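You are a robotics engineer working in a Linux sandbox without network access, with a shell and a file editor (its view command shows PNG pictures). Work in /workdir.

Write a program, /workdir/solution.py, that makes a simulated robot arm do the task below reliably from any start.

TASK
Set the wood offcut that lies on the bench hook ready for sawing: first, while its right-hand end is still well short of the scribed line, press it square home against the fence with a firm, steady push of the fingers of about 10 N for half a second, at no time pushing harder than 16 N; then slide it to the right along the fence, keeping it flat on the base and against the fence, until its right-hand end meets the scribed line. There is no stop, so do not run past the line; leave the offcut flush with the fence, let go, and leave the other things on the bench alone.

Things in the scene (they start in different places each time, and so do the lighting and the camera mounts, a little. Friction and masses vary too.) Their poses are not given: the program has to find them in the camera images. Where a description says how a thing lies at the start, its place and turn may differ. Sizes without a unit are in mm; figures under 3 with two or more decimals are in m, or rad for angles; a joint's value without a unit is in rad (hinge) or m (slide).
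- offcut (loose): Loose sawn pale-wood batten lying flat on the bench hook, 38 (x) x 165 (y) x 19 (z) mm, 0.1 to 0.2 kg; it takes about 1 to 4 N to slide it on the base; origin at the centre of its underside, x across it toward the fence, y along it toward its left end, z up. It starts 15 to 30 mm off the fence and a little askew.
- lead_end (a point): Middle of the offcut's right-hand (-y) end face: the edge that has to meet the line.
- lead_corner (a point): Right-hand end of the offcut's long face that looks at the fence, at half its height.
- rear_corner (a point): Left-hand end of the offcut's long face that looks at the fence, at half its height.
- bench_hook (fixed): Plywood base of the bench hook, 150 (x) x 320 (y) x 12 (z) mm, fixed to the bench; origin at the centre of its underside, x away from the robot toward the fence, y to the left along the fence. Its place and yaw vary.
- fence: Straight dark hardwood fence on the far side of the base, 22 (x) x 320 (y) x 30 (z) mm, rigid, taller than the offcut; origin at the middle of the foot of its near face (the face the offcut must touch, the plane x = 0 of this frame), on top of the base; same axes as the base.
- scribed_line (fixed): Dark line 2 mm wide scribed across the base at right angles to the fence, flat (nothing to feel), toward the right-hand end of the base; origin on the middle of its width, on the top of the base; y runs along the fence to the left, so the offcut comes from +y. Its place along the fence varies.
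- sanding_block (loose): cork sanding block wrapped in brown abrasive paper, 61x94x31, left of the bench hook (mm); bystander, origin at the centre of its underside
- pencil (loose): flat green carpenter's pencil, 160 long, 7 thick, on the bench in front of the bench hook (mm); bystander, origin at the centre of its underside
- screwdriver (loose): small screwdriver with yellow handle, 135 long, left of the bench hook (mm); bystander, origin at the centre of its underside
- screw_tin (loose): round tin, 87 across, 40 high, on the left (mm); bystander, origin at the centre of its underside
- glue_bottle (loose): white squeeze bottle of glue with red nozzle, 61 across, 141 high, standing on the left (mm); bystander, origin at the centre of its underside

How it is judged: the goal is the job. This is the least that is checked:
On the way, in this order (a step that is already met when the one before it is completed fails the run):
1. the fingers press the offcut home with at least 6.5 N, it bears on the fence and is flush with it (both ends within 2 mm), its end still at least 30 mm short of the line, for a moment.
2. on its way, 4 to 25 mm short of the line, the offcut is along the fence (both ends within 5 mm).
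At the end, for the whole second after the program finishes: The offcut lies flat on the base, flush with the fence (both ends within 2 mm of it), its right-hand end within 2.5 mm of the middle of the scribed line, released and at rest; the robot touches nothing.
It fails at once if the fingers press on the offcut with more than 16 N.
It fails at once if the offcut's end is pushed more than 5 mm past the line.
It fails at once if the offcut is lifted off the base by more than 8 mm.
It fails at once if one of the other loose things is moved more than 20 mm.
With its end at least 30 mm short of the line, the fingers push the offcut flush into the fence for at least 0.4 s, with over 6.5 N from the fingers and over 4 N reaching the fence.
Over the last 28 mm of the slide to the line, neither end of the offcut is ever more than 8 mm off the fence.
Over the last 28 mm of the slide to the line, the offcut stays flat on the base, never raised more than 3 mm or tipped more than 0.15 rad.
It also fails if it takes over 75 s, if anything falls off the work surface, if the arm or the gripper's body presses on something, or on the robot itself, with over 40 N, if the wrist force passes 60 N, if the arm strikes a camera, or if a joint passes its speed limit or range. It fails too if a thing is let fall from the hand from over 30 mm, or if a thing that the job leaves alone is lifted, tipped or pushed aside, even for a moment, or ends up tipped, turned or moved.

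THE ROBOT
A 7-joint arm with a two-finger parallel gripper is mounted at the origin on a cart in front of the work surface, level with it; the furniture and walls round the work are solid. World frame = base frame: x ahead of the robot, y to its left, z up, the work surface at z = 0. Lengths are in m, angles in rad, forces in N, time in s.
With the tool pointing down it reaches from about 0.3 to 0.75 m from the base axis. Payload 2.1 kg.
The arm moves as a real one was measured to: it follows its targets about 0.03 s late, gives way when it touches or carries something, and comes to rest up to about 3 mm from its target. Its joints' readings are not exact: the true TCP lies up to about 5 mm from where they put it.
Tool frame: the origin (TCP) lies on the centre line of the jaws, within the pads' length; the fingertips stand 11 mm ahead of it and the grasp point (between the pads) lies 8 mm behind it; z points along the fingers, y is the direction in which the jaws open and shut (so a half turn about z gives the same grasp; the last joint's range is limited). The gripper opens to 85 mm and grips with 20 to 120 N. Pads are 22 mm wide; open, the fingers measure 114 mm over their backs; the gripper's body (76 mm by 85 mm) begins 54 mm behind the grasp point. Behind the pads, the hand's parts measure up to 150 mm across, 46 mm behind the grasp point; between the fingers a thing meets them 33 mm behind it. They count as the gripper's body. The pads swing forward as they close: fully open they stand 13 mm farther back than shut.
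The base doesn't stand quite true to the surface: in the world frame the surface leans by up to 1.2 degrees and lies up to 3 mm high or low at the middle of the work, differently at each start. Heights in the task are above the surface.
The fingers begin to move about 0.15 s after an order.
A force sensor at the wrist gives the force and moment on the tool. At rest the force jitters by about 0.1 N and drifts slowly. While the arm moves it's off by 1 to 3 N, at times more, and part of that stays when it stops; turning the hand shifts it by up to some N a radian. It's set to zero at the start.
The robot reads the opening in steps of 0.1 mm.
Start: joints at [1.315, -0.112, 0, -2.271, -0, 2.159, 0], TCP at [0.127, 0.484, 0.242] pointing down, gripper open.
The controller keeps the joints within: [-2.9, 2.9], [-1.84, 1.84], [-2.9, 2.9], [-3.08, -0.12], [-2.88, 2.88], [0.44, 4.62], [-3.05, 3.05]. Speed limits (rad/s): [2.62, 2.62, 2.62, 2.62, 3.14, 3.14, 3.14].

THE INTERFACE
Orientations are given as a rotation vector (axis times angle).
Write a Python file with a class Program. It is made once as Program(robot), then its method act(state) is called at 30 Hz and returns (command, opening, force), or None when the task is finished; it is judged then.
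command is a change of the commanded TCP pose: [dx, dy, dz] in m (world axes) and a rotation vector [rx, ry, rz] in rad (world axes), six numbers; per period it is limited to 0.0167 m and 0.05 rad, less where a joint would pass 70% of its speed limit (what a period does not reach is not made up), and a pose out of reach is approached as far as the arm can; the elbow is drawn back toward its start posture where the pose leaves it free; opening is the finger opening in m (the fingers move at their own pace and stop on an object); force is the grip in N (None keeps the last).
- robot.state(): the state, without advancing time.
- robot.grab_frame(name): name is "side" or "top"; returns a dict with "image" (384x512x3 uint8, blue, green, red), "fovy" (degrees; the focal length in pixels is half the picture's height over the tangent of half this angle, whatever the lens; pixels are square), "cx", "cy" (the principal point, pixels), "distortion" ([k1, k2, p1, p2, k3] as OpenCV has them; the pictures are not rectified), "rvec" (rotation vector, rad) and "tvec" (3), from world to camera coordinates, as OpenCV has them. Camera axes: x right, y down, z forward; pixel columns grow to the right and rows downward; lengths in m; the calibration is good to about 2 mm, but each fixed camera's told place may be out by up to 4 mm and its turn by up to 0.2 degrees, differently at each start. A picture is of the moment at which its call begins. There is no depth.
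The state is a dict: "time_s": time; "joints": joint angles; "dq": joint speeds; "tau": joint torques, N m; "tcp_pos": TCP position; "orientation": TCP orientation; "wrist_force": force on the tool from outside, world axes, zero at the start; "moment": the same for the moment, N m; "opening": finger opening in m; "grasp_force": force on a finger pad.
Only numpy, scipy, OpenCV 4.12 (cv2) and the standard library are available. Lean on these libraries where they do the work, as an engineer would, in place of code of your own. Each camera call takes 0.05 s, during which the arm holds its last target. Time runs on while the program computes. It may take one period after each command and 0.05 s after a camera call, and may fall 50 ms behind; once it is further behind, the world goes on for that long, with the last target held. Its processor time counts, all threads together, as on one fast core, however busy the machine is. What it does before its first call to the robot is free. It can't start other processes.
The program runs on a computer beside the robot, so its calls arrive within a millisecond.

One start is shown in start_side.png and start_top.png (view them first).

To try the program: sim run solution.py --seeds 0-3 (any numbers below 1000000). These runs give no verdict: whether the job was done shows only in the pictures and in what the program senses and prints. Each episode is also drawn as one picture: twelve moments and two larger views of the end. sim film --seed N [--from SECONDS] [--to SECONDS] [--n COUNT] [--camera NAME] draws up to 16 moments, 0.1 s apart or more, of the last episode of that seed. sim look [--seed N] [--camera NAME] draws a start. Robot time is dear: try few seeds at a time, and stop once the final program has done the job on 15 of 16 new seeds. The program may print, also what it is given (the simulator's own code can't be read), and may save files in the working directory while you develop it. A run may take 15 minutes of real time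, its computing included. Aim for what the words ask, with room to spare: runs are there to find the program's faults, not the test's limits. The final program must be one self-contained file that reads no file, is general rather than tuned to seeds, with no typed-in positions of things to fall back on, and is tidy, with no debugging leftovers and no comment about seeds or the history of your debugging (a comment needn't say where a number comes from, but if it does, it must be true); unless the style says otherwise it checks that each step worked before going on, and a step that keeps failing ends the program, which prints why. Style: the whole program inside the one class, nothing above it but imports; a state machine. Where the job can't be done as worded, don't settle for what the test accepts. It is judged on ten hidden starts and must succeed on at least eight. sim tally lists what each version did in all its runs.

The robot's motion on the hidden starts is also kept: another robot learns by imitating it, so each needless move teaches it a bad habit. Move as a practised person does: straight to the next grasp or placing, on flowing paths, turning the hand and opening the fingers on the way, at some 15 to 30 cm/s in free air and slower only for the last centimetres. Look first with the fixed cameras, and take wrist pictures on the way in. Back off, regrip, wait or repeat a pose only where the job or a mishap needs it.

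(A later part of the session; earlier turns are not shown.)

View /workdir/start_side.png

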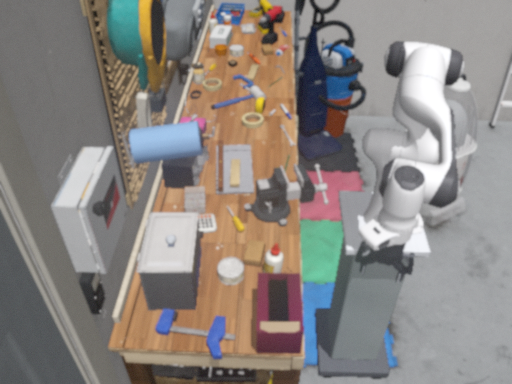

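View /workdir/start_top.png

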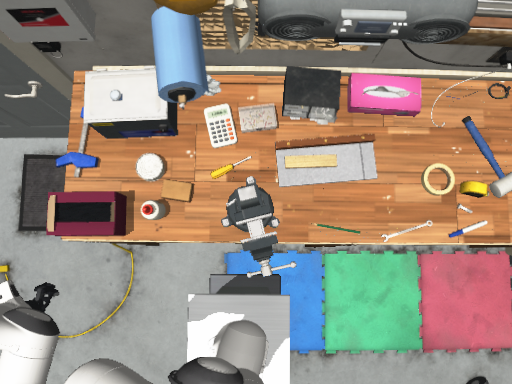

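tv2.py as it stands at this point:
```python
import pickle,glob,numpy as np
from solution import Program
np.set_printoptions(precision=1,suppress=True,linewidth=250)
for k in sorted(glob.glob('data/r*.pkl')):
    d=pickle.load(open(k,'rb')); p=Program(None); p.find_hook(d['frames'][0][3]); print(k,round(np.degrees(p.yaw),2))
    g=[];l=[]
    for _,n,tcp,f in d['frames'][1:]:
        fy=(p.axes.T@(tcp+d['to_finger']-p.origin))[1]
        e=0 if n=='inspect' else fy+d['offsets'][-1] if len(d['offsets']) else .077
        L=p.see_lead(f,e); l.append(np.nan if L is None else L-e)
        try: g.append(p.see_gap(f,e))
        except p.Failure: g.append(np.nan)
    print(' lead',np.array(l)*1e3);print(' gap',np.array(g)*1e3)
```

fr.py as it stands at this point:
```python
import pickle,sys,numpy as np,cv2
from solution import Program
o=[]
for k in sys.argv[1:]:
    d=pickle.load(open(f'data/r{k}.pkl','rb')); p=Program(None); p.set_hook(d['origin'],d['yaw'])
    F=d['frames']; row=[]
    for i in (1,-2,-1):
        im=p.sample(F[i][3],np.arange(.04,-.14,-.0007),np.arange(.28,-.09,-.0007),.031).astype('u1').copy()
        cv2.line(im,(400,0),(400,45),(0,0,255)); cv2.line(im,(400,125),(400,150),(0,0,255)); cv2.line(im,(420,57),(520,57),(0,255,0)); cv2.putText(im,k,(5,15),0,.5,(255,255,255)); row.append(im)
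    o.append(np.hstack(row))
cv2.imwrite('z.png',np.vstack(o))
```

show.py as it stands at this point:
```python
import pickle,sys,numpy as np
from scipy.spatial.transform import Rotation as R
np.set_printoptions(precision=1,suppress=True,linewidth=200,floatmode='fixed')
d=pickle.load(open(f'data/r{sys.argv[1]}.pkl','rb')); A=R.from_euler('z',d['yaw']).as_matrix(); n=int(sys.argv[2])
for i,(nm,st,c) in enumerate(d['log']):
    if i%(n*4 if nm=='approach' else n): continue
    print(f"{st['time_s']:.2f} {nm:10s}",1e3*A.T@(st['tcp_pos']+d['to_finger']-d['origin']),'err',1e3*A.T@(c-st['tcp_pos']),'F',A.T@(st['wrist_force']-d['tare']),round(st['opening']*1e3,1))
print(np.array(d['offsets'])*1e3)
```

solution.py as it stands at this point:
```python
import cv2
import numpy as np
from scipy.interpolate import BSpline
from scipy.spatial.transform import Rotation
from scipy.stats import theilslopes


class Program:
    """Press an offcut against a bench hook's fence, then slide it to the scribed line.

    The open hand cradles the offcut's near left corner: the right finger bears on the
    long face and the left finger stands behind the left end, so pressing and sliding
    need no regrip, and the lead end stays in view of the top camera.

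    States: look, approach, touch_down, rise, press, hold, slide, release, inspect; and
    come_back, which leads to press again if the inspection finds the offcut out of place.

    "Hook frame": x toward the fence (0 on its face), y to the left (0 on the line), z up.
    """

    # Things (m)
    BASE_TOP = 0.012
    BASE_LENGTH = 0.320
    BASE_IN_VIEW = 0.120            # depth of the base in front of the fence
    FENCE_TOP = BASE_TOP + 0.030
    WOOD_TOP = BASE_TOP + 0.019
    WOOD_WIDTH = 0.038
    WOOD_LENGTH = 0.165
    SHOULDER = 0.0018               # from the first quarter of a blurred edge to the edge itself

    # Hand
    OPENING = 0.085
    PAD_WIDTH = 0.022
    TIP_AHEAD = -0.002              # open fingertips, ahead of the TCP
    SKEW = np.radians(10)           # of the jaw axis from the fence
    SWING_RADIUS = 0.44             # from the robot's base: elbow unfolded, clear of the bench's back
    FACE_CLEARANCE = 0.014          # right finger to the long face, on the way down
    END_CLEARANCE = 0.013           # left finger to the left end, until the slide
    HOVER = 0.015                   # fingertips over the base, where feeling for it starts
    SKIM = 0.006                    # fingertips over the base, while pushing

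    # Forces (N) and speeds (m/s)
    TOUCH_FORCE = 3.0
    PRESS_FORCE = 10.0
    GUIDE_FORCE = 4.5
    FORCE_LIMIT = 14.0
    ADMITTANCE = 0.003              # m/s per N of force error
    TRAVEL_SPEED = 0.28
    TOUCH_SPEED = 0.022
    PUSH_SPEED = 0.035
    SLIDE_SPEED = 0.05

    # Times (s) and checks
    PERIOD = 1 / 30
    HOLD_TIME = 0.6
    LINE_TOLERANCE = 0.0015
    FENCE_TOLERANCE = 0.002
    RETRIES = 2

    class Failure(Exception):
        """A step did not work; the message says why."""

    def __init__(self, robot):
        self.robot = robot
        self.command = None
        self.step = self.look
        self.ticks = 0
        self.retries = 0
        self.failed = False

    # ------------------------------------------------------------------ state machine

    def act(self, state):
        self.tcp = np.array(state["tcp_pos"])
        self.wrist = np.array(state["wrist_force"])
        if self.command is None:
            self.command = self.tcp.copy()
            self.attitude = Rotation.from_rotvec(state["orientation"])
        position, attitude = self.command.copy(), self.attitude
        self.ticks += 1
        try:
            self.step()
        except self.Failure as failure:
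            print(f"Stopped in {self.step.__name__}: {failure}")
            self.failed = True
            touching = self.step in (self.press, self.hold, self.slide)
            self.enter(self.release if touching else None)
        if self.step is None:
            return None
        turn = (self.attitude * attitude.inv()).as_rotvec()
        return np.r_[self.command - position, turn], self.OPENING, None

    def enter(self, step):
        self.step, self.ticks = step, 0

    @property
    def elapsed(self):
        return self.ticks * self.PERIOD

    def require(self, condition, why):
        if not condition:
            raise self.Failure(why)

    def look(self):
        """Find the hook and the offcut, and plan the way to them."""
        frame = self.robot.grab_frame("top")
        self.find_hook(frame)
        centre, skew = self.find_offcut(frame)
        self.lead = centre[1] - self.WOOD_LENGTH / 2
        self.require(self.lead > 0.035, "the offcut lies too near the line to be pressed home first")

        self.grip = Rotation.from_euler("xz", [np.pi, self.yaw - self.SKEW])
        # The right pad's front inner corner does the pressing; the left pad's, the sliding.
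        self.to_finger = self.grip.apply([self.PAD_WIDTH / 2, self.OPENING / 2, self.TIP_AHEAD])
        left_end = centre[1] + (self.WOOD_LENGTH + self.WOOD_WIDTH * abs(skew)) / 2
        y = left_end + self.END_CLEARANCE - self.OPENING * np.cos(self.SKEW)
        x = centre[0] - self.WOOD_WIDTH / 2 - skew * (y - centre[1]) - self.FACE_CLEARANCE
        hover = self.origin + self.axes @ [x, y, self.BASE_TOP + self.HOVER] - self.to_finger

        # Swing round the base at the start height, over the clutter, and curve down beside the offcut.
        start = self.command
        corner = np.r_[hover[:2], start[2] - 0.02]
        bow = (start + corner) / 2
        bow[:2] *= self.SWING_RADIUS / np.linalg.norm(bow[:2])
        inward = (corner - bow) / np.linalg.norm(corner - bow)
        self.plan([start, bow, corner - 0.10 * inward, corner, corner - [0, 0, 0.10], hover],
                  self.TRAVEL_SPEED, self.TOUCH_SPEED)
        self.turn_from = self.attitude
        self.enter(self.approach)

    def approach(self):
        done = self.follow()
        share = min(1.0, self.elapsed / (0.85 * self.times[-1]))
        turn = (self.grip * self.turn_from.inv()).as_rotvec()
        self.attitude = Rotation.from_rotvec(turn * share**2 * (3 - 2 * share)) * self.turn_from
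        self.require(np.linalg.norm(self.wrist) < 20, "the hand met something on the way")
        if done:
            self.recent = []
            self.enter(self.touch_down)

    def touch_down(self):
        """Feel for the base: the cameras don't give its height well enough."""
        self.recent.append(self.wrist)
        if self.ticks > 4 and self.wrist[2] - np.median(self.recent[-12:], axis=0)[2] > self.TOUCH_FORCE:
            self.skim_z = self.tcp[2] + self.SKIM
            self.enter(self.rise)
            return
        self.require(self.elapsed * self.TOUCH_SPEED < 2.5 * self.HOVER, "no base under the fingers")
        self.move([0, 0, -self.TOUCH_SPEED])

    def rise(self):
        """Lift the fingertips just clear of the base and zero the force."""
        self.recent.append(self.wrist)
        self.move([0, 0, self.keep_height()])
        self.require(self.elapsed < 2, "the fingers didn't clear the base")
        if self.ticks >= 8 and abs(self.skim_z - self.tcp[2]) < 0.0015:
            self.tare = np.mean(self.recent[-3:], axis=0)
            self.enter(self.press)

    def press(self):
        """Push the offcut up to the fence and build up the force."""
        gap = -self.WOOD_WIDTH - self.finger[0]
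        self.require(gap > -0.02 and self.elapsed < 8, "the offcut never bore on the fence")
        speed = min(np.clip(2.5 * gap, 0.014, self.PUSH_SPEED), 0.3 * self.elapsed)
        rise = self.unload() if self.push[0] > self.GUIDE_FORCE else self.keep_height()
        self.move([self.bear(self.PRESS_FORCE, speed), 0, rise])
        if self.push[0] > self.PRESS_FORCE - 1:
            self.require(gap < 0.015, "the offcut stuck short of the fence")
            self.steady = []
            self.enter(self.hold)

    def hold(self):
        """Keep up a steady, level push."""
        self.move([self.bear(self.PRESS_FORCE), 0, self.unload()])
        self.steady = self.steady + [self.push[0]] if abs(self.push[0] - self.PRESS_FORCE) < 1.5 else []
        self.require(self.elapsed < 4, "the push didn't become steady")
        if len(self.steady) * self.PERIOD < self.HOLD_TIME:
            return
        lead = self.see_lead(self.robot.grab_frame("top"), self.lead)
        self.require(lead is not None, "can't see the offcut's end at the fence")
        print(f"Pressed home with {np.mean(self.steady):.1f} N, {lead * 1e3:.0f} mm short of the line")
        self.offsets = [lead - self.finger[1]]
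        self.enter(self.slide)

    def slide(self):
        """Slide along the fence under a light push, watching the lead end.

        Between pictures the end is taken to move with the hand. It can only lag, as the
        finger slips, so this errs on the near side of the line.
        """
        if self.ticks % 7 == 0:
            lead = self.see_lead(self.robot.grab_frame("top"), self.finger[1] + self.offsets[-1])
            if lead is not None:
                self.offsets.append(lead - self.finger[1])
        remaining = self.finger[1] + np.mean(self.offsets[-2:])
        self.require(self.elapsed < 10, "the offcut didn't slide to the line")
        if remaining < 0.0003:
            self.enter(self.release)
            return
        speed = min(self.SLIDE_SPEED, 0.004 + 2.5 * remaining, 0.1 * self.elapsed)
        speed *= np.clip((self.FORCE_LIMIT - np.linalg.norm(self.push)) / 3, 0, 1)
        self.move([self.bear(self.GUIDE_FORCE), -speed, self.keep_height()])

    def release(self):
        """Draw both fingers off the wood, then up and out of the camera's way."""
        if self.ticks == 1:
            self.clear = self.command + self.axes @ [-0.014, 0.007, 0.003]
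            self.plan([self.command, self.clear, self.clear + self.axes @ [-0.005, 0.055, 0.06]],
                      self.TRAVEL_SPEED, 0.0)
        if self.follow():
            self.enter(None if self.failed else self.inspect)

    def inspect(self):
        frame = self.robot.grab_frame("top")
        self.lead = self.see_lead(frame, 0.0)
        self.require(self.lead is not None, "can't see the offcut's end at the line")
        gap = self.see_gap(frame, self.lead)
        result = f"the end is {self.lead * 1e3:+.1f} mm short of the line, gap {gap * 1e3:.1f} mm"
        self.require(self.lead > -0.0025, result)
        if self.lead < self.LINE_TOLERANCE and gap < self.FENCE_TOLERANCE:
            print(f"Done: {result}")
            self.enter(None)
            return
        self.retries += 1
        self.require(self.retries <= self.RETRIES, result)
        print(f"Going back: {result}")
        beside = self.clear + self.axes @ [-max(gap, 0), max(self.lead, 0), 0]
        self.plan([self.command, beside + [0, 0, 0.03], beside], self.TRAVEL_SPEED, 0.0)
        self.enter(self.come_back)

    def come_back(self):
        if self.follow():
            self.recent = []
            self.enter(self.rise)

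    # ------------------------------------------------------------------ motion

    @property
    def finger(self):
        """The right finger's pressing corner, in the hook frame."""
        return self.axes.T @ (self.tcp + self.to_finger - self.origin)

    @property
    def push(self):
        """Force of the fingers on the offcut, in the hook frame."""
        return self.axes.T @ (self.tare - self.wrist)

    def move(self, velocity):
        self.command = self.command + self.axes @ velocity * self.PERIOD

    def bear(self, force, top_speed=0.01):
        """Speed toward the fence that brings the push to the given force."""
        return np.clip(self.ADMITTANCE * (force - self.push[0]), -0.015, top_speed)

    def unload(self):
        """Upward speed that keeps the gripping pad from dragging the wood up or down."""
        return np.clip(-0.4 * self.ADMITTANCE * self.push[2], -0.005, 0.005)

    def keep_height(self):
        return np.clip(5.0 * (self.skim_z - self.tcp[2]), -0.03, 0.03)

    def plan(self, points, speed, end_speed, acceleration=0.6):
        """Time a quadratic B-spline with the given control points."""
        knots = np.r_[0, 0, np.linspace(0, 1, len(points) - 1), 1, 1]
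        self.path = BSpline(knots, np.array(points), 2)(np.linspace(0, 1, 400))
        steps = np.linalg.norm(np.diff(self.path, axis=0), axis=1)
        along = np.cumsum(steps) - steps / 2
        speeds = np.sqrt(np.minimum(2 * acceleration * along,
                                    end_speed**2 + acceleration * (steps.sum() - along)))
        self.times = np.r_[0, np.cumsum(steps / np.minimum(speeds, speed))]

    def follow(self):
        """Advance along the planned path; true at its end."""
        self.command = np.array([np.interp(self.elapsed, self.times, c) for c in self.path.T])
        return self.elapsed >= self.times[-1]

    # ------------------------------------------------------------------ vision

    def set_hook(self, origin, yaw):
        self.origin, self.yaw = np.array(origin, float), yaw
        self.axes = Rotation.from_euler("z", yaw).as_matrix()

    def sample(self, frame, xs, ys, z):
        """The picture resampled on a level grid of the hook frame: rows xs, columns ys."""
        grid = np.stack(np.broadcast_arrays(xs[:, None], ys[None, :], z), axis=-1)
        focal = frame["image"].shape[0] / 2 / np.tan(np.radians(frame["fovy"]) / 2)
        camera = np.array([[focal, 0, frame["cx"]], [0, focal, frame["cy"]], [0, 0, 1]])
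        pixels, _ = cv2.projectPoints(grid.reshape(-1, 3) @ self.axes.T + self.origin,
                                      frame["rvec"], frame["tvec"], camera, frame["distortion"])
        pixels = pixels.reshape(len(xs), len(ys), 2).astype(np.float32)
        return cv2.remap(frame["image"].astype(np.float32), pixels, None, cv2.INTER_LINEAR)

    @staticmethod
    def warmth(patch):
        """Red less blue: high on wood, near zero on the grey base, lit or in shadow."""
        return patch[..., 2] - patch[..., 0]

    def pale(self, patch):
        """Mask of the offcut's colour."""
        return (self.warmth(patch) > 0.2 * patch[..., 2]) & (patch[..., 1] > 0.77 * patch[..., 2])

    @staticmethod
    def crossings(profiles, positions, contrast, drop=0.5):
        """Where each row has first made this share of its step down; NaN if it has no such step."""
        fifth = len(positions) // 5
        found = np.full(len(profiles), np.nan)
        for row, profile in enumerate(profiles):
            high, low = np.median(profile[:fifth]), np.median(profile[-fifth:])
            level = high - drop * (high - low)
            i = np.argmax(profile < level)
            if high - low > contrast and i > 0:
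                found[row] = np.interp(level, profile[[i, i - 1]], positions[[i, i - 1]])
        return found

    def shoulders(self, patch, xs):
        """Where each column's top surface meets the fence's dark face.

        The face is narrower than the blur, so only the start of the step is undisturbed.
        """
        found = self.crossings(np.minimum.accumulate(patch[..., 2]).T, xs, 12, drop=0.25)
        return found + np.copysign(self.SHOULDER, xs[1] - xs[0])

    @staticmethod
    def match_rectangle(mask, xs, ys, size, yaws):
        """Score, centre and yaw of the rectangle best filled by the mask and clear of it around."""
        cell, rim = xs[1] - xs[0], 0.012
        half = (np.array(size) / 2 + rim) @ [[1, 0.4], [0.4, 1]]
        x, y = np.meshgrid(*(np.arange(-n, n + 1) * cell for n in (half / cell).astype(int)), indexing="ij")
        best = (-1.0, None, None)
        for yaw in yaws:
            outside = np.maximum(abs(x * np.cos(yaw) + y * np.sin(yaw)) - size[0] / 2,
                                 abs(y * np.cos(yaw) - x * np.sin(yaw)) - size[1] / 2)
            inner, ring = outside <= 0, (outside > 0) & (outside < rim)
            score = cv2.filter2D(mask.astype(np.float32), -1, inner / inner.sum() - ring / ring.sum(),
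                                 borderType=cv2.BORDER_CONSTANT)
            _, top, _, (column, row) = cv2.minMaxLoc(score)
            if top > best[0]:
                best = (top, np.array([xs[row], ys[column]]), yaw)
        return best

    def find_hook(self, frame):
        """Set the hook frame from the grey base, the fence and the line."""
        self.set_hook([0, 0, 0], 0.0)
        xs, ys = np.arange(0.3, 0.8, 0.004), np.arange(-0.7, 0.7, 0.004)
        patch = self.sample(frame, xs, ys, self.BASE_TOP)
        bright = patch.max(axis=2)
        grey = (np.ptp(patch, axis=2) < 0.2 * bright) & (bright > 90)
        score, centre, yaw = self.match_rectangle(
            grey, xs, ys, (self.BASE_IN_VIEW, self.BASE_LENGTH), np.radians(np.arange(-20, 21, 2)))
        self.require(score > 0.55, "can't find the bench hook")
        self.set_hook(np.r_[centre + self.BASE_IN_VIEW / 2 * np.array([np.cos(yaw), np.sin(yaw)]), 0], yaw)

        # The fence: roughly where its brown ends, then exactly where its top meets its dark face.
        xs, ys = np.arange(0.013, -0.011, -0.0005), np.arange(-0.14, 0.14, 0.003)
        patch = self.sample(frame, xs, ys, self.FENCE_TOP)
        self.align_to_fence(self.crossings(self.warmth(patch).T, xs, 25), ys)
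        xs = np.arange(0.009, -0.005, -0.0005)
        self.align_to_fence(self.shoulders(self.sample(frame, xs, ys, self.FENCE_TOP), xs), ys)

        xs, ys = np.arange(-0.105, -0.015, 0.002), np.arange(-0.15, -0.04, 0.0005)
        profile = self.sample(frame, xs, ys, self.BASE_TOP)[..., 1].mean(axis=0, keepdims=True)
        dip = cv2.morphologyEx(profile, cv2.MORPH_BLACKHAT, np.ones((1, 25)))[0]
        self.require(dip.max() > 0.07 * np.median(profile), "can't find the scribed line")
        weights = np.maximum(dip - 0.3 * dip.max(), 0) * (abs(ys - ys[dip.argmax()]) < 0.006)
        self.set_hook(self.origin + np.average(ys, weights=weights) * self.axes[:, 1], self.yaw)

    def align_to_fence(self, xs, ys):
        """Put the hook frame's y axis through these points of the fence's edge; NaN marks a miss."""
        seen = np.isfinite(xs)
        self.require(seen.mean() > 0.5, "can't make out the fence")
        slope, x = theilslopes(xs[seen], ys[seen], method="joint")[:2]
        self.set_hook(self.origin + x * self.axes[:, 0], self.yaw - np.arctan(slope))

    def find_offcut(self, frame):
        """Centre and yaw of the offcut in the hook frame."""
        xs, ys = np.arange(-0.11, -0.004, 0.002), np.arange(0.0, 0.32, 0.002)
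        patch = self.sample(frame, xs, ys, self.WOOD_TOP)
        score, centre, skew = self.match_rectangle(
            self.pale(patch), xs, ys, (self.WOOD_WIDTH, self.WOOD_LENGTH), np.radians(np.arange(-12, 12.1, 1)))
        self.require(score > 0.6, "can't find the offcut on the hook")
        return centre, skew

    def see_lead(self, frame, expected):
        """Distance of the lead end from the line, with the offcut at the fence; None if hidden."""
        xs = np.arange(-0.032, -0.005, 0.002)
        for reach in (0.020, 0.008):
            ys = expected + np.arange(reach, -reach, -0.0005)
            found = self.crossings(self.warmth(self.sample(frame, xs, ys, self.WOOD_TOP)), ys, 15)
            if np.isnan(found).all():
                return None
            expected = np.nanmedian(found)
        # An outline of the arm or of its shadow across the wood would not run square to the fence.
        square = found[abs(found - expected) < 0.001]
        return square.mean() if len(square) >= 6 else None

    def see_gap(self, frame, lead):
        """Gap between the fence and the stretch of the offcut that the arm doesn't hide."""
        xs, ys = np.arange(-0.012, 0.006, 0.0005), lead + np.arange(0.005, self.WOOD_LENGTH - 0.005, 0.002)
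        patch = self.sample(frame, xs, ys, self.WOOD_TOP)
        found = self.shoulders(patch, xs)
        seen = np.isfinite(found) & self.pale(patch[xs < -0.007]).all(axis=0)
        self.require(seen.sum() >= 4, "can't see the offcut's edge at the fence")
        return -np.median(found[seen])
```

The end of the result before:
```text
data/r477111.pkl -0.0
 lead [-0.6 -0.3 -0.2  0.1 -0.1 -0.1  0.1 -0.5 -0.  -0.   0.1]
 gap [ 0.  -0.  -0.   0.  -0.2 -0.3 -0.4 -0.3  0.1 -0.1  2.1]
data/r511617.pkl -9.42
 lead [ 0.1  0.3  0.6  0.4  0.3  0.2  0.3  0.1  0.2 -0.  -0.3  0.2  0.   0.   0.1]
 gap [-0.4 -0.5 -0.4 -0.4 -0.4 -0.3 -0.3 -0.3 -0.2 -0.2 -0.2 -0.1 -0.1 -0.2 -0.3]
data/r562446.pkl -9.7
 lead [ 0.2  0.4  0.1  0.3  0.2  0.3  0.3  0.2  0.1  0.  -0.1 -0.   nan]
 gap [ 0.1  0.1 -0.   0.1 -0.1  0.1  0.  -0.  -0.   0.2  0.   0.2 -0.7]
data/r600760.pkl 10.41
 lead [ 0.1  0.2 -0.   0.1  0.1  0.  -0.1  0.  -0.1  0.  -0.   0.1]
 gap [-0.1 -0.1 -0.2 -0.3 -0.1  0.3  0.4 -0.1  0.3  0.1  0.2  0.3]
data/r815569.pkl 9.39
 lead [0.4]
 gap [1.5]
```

```bash
cd /workdir; python3 - <<'E'
s=open('solution.py').read()
def rep(a,b):
    global s
    assert s.count(a)==1,a
    s=s.replace(a,b)
def between(a,b,new):
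    global s
    i=s.index(a); j=s.index(b,i) if b else len(s)
    s=s[:i]+new+s[j:]
between('    def pale','    @staticmethod\n    def crossings','''    def tint(self, patch):
        """Warmth as a share of the red: the same on wood in light and in shadow."""
        return self.warmth(patch) / np.maximum(patch[..., 2], 1)

    def pale(self, patch):
        """Mask of the offcut's colour."""
        return (self.tint(patch) > 0.2) & (patch[..., 1] > 0.77 * patch[..., 2])

''')
rep('''        for reach in (0.020, 0.008):''','''        # Tint ignores the arm's shadow; warmth, close by the edge, ignores the offcut's own.
        for reach, colour, contrast in ((0.020, self.tint, 0.12), (0.006, self.warmth, 15)):''')
rep("self.crossings(self.warmth(self.sample(frame, xs, ys, self.WOOD_TOP)), ys, 15)","self.crossings(colour(self.sample(frame, xs, ys, self.WOOD_TOP)), ys, contrast)")
rep("np.arange(-0.012, 0.006, 0.0005)","np.arange(-0.012, 0.008, 0.0005)")
rep("        seen = np.isfinite(found) & self.pale(patch[xs < -0.007]).all(axis=0)\n","""        wood, fence = self.pale(patch[xs < -0.007]), self.tint(patch[xs > 0.005]) > 0.4
        seen = np.isfinite(found) & wood.all(axis=0) & fence.all(axis=0)
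""")
open('solution.py','w').write(s)
w=open('wrap.txt').read()
open('wrap2.txt','w').write(w+'''
    def inspect(s):
        super().inspect()
        if s.step is None:
            c=s.command; s.plan([c,c+[0,0,.15],c+[-.05,.3,.15]],.28,0); s.enter(s.away)
    def away(s):
        if s.follow():
            f=s.robot.grab_frame('top'); L=s.see_lead(f,0.)
            ys=L+np.arange(.005,.16,.002); xs=np.arange(-.012,.008,.0005); e=s.shoulders(s.sample(f,xs,ys,s.WOOD_TOP),xs); ok=np.isfinite(e)
            yy=L+.165+np.arange(-.007,.007,.0005); rear=np.nanmedian(s.crossings(s.warmth(s.sample(f,np.arange(-.032,-.005,.002),yy,s.WOOD_TOP)),yy,15))
            print('CLEAR VIEW lead %.1f, rear-165 %.1f gaps'%(L*1e3,rear*1e3-165),(-1e3*np.polyval(np.polyfit(ys[ok],e[ok],1),[L,L+.165])).round(1)); s.enter(None)
''')
E
python3 tv2.py; cat solution.py wrap2.txt > dev.py; sim run dev.py --seeds 2-7; python3 fr.py 477111 543497 562446 557005 815569 772404
```

View /workdir/z.png

```text
data/r477111.pkl -0.0
 lead [-0.7 -0.4 -0.2  0.1 -0.1 -0.2  0.1 -0.6 -0.1 -0.1 -0. ]
 gap [ 0.  -0.   0.  -0.  -0.3 -0.4 -0.6 -0.3  0.1 -0.1  0.6]
data/r511617.pkl -9.42
 lead [ 0.1  0.3  0.6  0.3  0.2  0.1  0.2  0.1  0.2 -0.1 -0.3  0.2  0.   0.   0.1]
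 gap [-0.4 -0.5 -0.4 -0.4 -0.4 -0.3 -0.3 -0.3 -0.2 -0.2 -0.2 -0.1 -0.1 -0.2 -0.3]
data/r562446.pkl -9.7
 lead [ 0.1  0.4  0.1  0.3  0.3  0.4  0.3  0.2  0.1  0.  -0.1 -0.   nan]
 gap [-0.4 -0.5 -0.  -0.5 -0.1 -0.   0.   0.1 -0.3  nan  nan  nan -0.7]
data/r600760.pkl 10.41
 lead [ 0.1  0.1 -0.1  0.1  0.  -0.  -0.1 -0.  -0.2 -0.  -0.1  0.1]
 gap [-0.1 -0.1 -0.2 -0.3 -0.1  0.3  0.4 -0.1  0.3  0.1  0.2  0.3]
data/r815569.pkl 9.39
 lead [0.4]
 gap [1.5]
seed 2: ran (19.86 s, 0.06 s of it while the program computed)
  peaks (forces smoothed over 0.04 s; joint_speed as a share of its limit): {'wrist_N': 10.15, 'joint_speed': 0.26}
  printed:
    Pressed home with 9.6 N, 68 mm short of the line
    Going back: the end is +2.3 mm short of the line, gap 0.1 mm
    Pressed home with 9.6 N, 2 mm short of the line
    Done: the end is +0.2 mm short of the line, gap -0.5 mm
    CLEAR VIEW lead -0.1, rear-165 0.8 gaps [ 0.1 -0.3]
    key 477111
seed 3: ran (16.18 s, 0.05 s of it while the program computed)
  peaks (forces smoothed over 0.04 s; joint_speed as a share of its limit): {'wrist_N': 9.39, 'joint_speed': 0.26}
  printed:
    Pressed home with 9.5 N, 88 mm short of the line
    Done: the end is +0.3 mm short of the line, gap -0.1 mm
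    CLEAR VIEW lead 0.2, rear-165 0.7 gaps [-0.2 -0.3]
    key 543497
seed 4: ran (16.63 s, 0.07 s of it while the program computed)
  peaks (forces smoothed over 0.04 s; joint_speed as a share of its limit): {'wrist_N': 10.39, 'joint_speed': 0.26}
  printed:
    Pressed home with 9.6 N, 93 mm short of the line
    Done: the end is +0.1 mm short of the line, gap -0.3 mm
    CLEAR VIEW lead 0.1, rear-165 1.5 gaps [-0.2 -0.4]
    key 562446
seed 5: ran (21.21 s, 0.06 s of it while the program computed)
  peaks (forces smoothed over 0.04 s; joint_speed as a share of its limit): {'wrist_N': 9.5, 'joint_speed': 0.28}
  printed:
    Pressed home with 9.5 N, 71 mm short of the line
    Going back: the end is +1.6 mm short of the line, gap 0.3 mm
    Pressed home with 9.5 N, 2 mm short of the line
    Done: the end is +0.3 mm short of the line, gap 0.0 mm
    CLEAR VIEW lead 0.3, rear-165 -1.0 gaps [-0.3 -0.1]
    key 557005
seed 6: ran (15.5 s, 0.05 s of it while the program computed)
  peaks (forces smoothed over 0.04 s; joint_speed as a share of its limit): {'wrist_N': 10.25, 'joint_speed': 0.3}
  printed:
    Pressed home with 9.7 N, 77 mm short of the line
    Done: the end is +0.3 mm short of the line, gap 0.7 mm
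    CLEAR VIEW lead 0.3, rear-165 1.0 gaps [0.7 0.7]
    key 815569
seed 7: ran (15.28 s, 0.05 s of it while the program computed)
  peaks (forces smoothed over 0.04 s; joint_speed as a share of its limit): {'wrist_N': 9.95, 'joint_speed': 0.27}
  printed:
    Pressed home with 9.5 N, 72 mm short of the line
    Done: the end is +1.4 mm short of the line, gap -0.1 mm
    CLEAR VIEW lead 1.3, rear-165 1.0 gaps [-0.2 -0.5]
    key 772404
seed 2 drawn, picture: /workdir/pics/film_21_2.png
seed 3 drawn, picture: /workdir/pics/film_21_3.png
seed 4 drawn, picture: /workdir/pics/film_21_4.png
seed 5 drawn, picture: /workdir/pics/film_21_5.png
seed 6 drawn, picture: /workdir/pics/film_21_6.png
seed 7 drawn, picture: /workdir/pics/film_21_7.png
6 run
```

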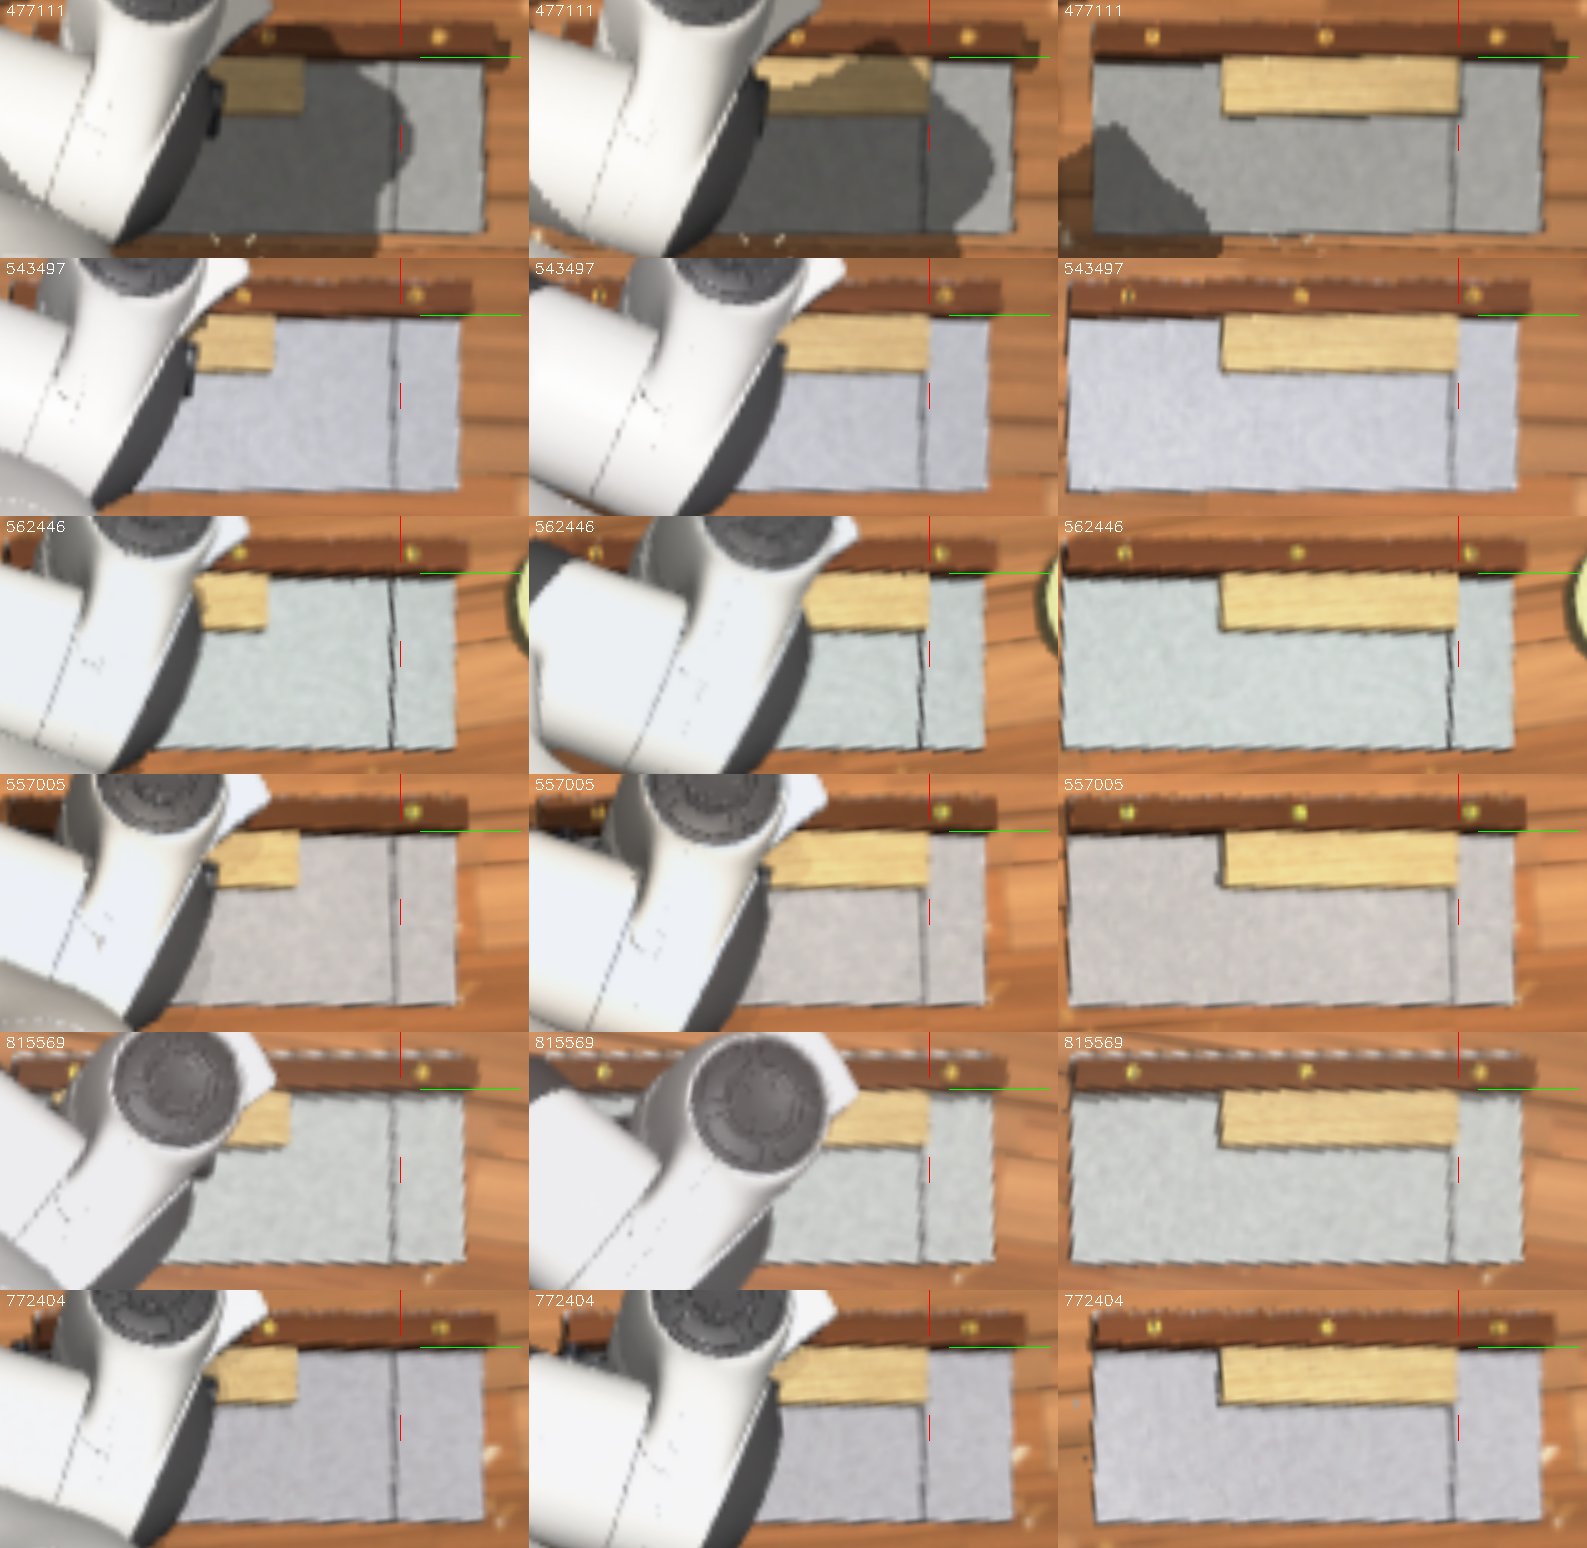

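```bash
cd /workdir; python3 show.py 477111 1 | grep -v approach | awk 'NR<260' | awk '/release/{r++} {if(r<12 && (NR%2==0 || r>0)) print}'; python3 show.py 772404 1 | grep -B4 -A8 -m1 release;python3 show.py 772404 1 | tail -1
```

```text
4.24 touch_down [-72.3 163.7  27.1] err [ 1.3 -1.9 -0.8] F [ 0.1 -0.6 -0.9] 85.0
4.31 touch_down [-72.1 163.8  25.9] err [ 1.1 -2.0 -1.1] F [ 0.4 -0.5 -0.7] 85.0
4.38 touch_down [-72.1 163.7  25.4] err [ 1.1 -1.9 -2.0] F [-0.0 -0.5 -0.2] 85.0
4.44 touch_down [-72.2 163.5  24.6] err [ 1.2 -1.7 -2.7] F [ 0.3 -0.4 -0.1] 85.0
4.51 touch_down [-72.3 163.5  23.1] err [ 1.3 -1.7 -2.7] F [-0.8 -0.1  0.3] 85.0
4.58 touch_down [-72.4 163.5  21.2] err [ 1.4 -1.7 -2.2] F [ 0.1 -0.1 -0.2] 85.0
4.64 touch_down [-72.3 163.6  19.3] err [ 1.3 -1.8 -1.9] F [ 0.2 -0.7 -0.1] 85.0
4.71 touch_down [-72.2 163.7  17.8] err [ 1.2 -1.9 -1.8] F [ 0.2 -1.1  0.0] 85.0
4.78 touch_down [-72.2 163.6  16.5] err [ 1.2 -1.8 -2.0] F [ 0.7 -0.5 -0.8] 85.0
4.84 touch_down [-72.3 163.6  15.3] err [ 1.3 -1.8 -2.2] F [ 0.3  0.2 -0.5] 85.0
4.91 touch_down [-72.3 163.5  13.9] err [ 1.3 -1.7 -2.3] F [-0.0 -0.9 -0.7] 85.0
4.97 touch_down [-72.3 163.5  12.3] err [ 1.3 -1.7 -2.2] F [-0.4 -0.8 -1.1] 85.0
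5.04 touch_down [-72.3 163.5  10.8] err [ 1.3 -1.8 -2.1] F [-0.7 -0.5 -0.8] 85.0
5.11 touch_down [-72.3 163.6   9.2] err [ 1.3 -1.8 -2.0] F [ 0.2 -1.2 -1.2] 85.0
5.17 rise       [-72.1 163.6   8.7] err [ 1.1 -1.8 -0.5] F [-0.4 -0.8 -0.0] 85.0
5.24 rise       [-71.8 163.1   8.8] err [ 0.8 -1.3  1.3] F [-0.2 -0.6 -0.6] 85.0
5.31 rise       [-71.5 162.9   9.2] err [ 0.5 -1.1  2.7] F [-0.2 -0.3 -1.6] 85.0
5.38 rise       [-70.6 162.8  10.8] err [-0.4 -1.0  2.5] F [-0.5  0.2 -1.2] 85.0
5.44 rise       [-70.0 162.8  12.9] err [-1.0 -1.0  1.1] F [-0.3 -0.1 -0.1] 85.0
5.51 press      [-70.0 162.9  14.5] err [-0.7 -1.1 -0.4] F [-0.8 -0.5 -0.2] 85.0
5.58 press      [-70.1 162.8  14.9] err [ 1.1 -1.1 -0.8] F [-0.2 -0.4  0.0] 85.0
5.64 press      [-70.0 163.1  14.6] err [ 3.0 -1.3 -0.6] F [-0.5 -0.3 -0.7] 85.0
5.71 press      [-68.3 163.3  14.6] err [ 3.4 -1.5 -0.6] F [ 0.5 -0.8 -0.4] 85.0
5.78 press      [-65.7 163.5  14.7] err [ 2.9 -1.7 -0.8] F [ 0.1 -0.9  0.3] 85.0
5.84 press      [-63.3 163.6  14.6] err [ 2.5 -1.8 -0.7] F [-0.1 -0.5  0.0] 85.0
5.91 press      [-61.2 163.5  14.4] err [ 2.5 -1.7 -0.5] F [ 0.1 -1.2 -0.2] 85.0
5.97 press      [-59.2 163.3  14.4] err [ 2.5 -1.5 -0.4] F [-0.3 -0.1 -0.8] 85.0
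6.04 press      [-57.4 163.3  14.4] err [ 2.6 -1.5 -0.4] F [-0.6  0.0 -0.2] 85.0
6.11 press      [-55.6 163.3  14.5] err [ 2.7 -1.5 -0.4] F [-0.3 -0.4 -0.7] 85.0
6.17 press      [-53.6 163.4  14.5] err [ 2.8 -1.6 -0.5] F [-0.1 -0.1 -0.5] 85.0
6.24 press      [-51.6 163.4  14.5] err [ 2.7 -1.7 -0.4] F [-0.4 -0.9 -0.7] 85.0
6.31 press      [-49.6 163.4  14.5] err [ 2.7 -1.6 -0.4] F [-0.1 -0.3 -0.9] 85.0
6.38 press      [-47.6 163.4  14.5] err [ 2.4 -1.6 -0.4] F [-0.3 -0.1 -0.9] 85.0
6.44 press      [-45.8 163.4  14.5] err [ 2.0 -1.6 -0.4] F [ 0.0 -0.2 -0.4] 85.0
6.51 press      [-44.4 163.3  14.5] err [ 1.7 -1.5 -0.4] F [-0.3 -0.8 -0.4] 85.0
6.58 press      [-43.4 163.2  14.5] err [ 1.6 -1.4 -0.4] F [-0.1 -0.8 -1.1] 85.0
6.64 press      [-42.5 163.2  14.5] err [ 1.7 -1.4 -0.4] F [-0.8 -0.7 -0.9] 85.0
6.71 press      [-41.8 163.2  14.5] err [ 1.9 -1.4 -0.4] F [-1.4 -0.7 -0.3] 85.0
6.78 press      [-41.7 163.1  14.5] err [ 2.7 -1.3 -0.4] F [-2.3 -0.1  0.3] 85.0
6.84 press      [-41.6 163.1  14.6] err [ 3.6 -1.4 -0.4] F [-3.1 -0.3  0.5] 85.0
6.91 press      [-41.5 163.2  14.5] err [ 4.4 -1.4 -0.3] F [-5.1  0.0  1.8] 85.0
6.97 press      [-41.4 163.2  14.6] err [ 5.2 -1.4 -0.3] F [-6.1 -0.3  1.3] 85.0
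7.04 press      [-41.2 163.1  14.6] err [ 5.7 -1.4 -0.1] F [-7.2  0.1  1.9] 85.0
7.11 press      [-41.2 163.2  14.7] err [ 6.2 -1.4  0.0] F [-7.8  0.0  1.9] 85.0
7.17 press      [-41.1 163.2  14.7] err [ 6.6 -1.4  0.2] F [-8.4  0.2  1.8] 85.0
7.24 press      [-41.1 163.2  14.8] err [ 6.8 -1.4  0.3] F [-9.0 -0.0  1.8] 85.0
7.31 press      [-41.0 163.2  14.8] err [ 7.0 -1.4  0.4] F [-9.3  0.2  1.7] 85.0
7.38 hold       [-41.0 163.2  14.8] err [ 7.1 -1.4  0.6] F [-9.5  0.3  1.3] 85.0
7.44 hold       [-41.0 163.2  14.8] err [ 7.2 -1.4  0.7] F [-9.5  0.1  1.2] 85.0
7.51 hold       [-41.0 163.2  14.8] err [ 7.4 -1.4  0.8] F [-9.6  0.2  0.8] 85.0
7.58 hold       [-41.0 163.2  14.9] err [ 7.4 -1.4  0.8] F [-9.7  0.2  0.9] 85.0
7.64 hold       [-41.0 163.2  14.9] err [ 7.5 -1.4  0.9] F [-9.8  0.2  0.7] 85.0
7.71 hold       [-41.0 163.2  14.9] err [ 7.6 -1.4  1.0] F [-10.1   0.2   0.5] 85.0
7.78 hold       [-41.0 163.2  14.9] err [ 7.6 -1.4  1.0] F [-9.9  0.2  0.4] 85.0
7.84 hold       [-40.9 163.2  14.9] err [ 7.7 -1.4  1.1] F [-10.3   0.1   0.3] 85.0
7.91 hold       [-40.9 163.2  14.9] err [ 7.7 -1.4  1.1] F [-10.1   0.2   0.4] 85.0
8.03 slide      [-40.9 163.2  14.9] err [ 7.2 -1.5  1.1] F [-10.1   0.2   0.5] 85.0
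8.09 slide      [-41.0 163.2  14.9] err [ 6.2 -2.1  1.0] F [-10.0   0.8   1.0] 85.0
8.16 slide      [-41.0 163.1  14.9] err [ 5.3 -3.0  0.9] F [-9.5  1.8  1.6] 85.0
8.22 slide      [-41.1 163.0  14.8] err [ 4.5 -4.3  0.9] F [-8.9  3.1  2.3] 85.0
8.34 slide      [-41.2 162.0  14.9] err [ 4.4 -5.2  0.7] F [-5.9  2.0 -0.2] 85.0
8.41 slide      [-41.3 160.1  15.0] err [ 4.5 -5.7  0.5] F [-4.0  1.3 -1.4] 85.0
8.47 slide      [-41.3 157.2  15.0] err [ 4.8 -5.6  0.3] F [-3.1  0.1 -0.8] 85.0
8.59 slide      [-41.0 152.4  14.5] err [ 4.5 -3.9  0.7] F [-5.1  1.1 -0.2] 85.0
8.66 slide      [-41.0 151.0  14.7] err [ 4.5 -5.8  0.5] F [-4.7  1.7 -1.1] 85.0
8.72 slide      [-41.0 148.6  14.6] err [ 4.5 -6.8  0.6] F [-3.9  1.6 -1.7] 85.0
8.79 slide      [-41.0 144.8  14.5] err [ 4.5 -6.4  0.7] F [-4.8  1.1  0.2] 85.0
8.91 slide      [-40.9 139.5  14.4] err [ 4.4 -4.3  0.8] F [-5.2  1.0 -0.4] 85.0
8.97 slide      [-40.9 137.6  14.5] err [ 4.3 -5.8  0.8] F [-4.7  1.2 -1.0] 85.0
9.04 slide      [-40.9 134.9  14.4] err [ 4.2 -6.4  0.9] F [-4.9  1.3 -0.9] 85.0
9.16 slide      [-40.8 129.0  14.3] err [ 4.2 -3.9  1.0] F [-4.1 -0.4 -1.9] 85.0
9.22 slide      [-40.8 126.9  14.3] err [ 4.3 -5.1  1.1] F [-4.0  0.9 -2.5] 85.0
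9.29 slide      [-40.7 124.5  14.4] err [ 4.4 -6.1  1.1] F [-4.4  1.2 -1.4] 85.0
9.36 slide      [-40.7 121.3  14.4] err [ 4.4 -6.1  1.1] F [-4.4  1.6 -0.5] 85.0
9.47 slide      [-40.6 116.3  14.5] err [ 4.5 -4.5  1.1] F [-4.2  0.9 -1.4] 85.0
9.54 slide      [-40.6 114.3  14.4] err [ 4.4 -5.9  1.1] F [-4.6  0.9 -2.0] 85.0
9.61 slide      [-40.5 111.4  14.4] err [ 4.4 -6.1  1.2] F [-4.7  0.5 -1.7] 85.0
9.72 slide      [-40.4 105.9  14.5] err [ 4.5 -3.0  1.1] F [-4.2 -0.2 -1.4] 85.0
9.79 slide      [-40.4 104.5  14.5] err [ 4.4 -3.5  1.1] F [-5.0  0.5 -1.4] 85.0
9.86 slide      [-40.4 103.5  14.5] err [ 4.4 -4.2  1.2] F [-4.8  1.2 -1.7] 85.0
9.93 slide      [-40.4 102.1  14.4] err [ 4.3 -4.4  1.2] F [-5.4  0.6 -1.6] 85.0
10.04 slide      [-40.4  99.8  14.5] err [ 4.2 -3.1  1.1] F [-4.8  1.1 -1.0] 85.0
10.11 slide      [-40.4  99.0  14.6] err [ 4.3 -3.3  1.1] F [-4.5  0.7 -1.6] 85.0
10.18 slide      [-40.3  98.3  14.6] err [ 4.3 -3.4  1.1] F [-4.7  1.0 -1.5] 85.0
10.29 slide      [-40.3  97.1  14.5] err [ 4.2 -2.8  1.1] F [-4.6  0.5 -1.7] 85.0
10.36 slide      [-40.3  96.7  14.5] err [ 4.3 -3.0  1.2] F [-4.7  0.7 -1.5] 85.0
10.43 slide      [-40.3  96.4  14.5] err [ 4.2 -3.1  1.2] F [-4.9  0.9 -1.5] 85.0
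10.49 slide      [-40.3  95.9  14.5] err [ 4.2 -3.1  1.1] F [-5.0  0.8 -1.7] 85.0
10.61 slide      [-40.3  95.2  14.6] err [ 4.2 -2.6  1.1] F [-4.7  0.6 -1.6] 85.0
10.64 release    [-40.3  95.2  14.5] err [ 3.8 -2.3  1.2] F [-4.6  0.8 -1.6] 85.0
10.68 release    [-40.3  95.1  14.5] err [ 2.9 -1.7  1.5] F [-4.5  0.9 -1.5] 85.0
10.71 release    [-40.3  95.2  14.5] err [ 1.6 -0.8  2.2] F [-4.4  0.7 -1.5] 85.0
10.74 release    [-40.4  95.2  14.5] err [0.3 0.7 3.4] F [-3.1 -0.3 -1.7] 85.0
10.78 release    [-40.7  95.5  14.7] err [-1.1  2.5  4.9] F [-1.2 -1.5 -2.1] 85.0
10.81 release    [-40.9  95.9  15.5] err [-2.4  4.5  6.4] F [-0.6 -1.9 -2.2] 85.0
10.84 release    [-41.3  97.2  16.9] err [-3.5  6.3  7.9] F [-0.0 -2.6 -2.0] 85.0
10.88 release    [-42.0  99.5  19.2] err [-4.3  7.5  9.0] F [-0.3 -1.6 -0.8] 85.0
10.91 release    [-43.1 102.6  22.4] err [-4.6  8.4  9.8] F [ 0.2 -2.1 -0.7] 85.0
10.94 release    [-44.4 106.3  26.3] err [-4.5  9.0 10.3] F [-0.3 -2.1 -0.9] 85.0
10.97 release    [-45.6 110.5  30.9] err [-4.3  8.9 10.0] F [ 0.0 -0.5 -0.6] 85.0
10.70 slide      [-39.7  95.7  15.9] err [ 4.3 -2.7  1.0] F [-4.7  1.7 -0.8] 85.0
10.73 slide      [-39.7  95.6  16.0] err [ 4.3 -2.7  1.0] F [-4.4  1.5 -0.8] 85.0
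10.77 slide      [-39.7  95.4  16.0] err [ 4.4 -2.8  1.0] F [-4.5  1.5 -0.7] 85.0
10.80 slide      [-39.7  95.3  16.0] err [ 4.4 -2.7  1.0] F [-4.8  1.5 -0.8] 85.0
10.83 release    [-39.7  95.1  16.0] err [ 4.0 -2.3  1.1] F [-4.5  1.7 -0.4] 85.0
10.87 release    [-39.7  95.0  16.0] err [ 3.1 -1.6  1.4] F [-4.2  1.4 -0.7] 85.0
10.90 release    [-39.7  95.0  16.0] err [ 1.8 -0.6  2.1] F [-4.1  1.4 -0.6] 85.0
10.93 release    [-39.8  95.1  15.9] err [0.4 0.8 3.3] F [-3.1  0.5 -0.9] 85.0
10.97 release    [-40.0  95.3  16.1] err [-0.9  2.6  4.9] F [-0.9  0.0 -1.9] 85.0
11.00 release    [-40.3  96.0  16.8] err [-2.3  4.5  6.4] F [ 0.6  0.2 -1.8] 85.0
11.03 release    [-40.6  97.4  18.3] err [-3.5  6.1  7.9] F [ 1.6 -0.0 -0.9] 85.0
11.07 release    [-41.2  99.7  20.6] err [-4.3  7.3  8.9] F [ 1.0  0.4 -1.4] 85.0
11.10 release    [-42.1 102.7  23.7] err [-4.7  8.3  9.8] F [ 0.4  0.2 -2.5] 85.0
[-95.4 -95.3 -95.3 -95.2 -95.1 -95.2 -95.3 -95.2 -95.0 -95.0]
Exception ignored on flushing sys.stdout:
BrokenPipeError: [Errno 32] Broken pipe
```

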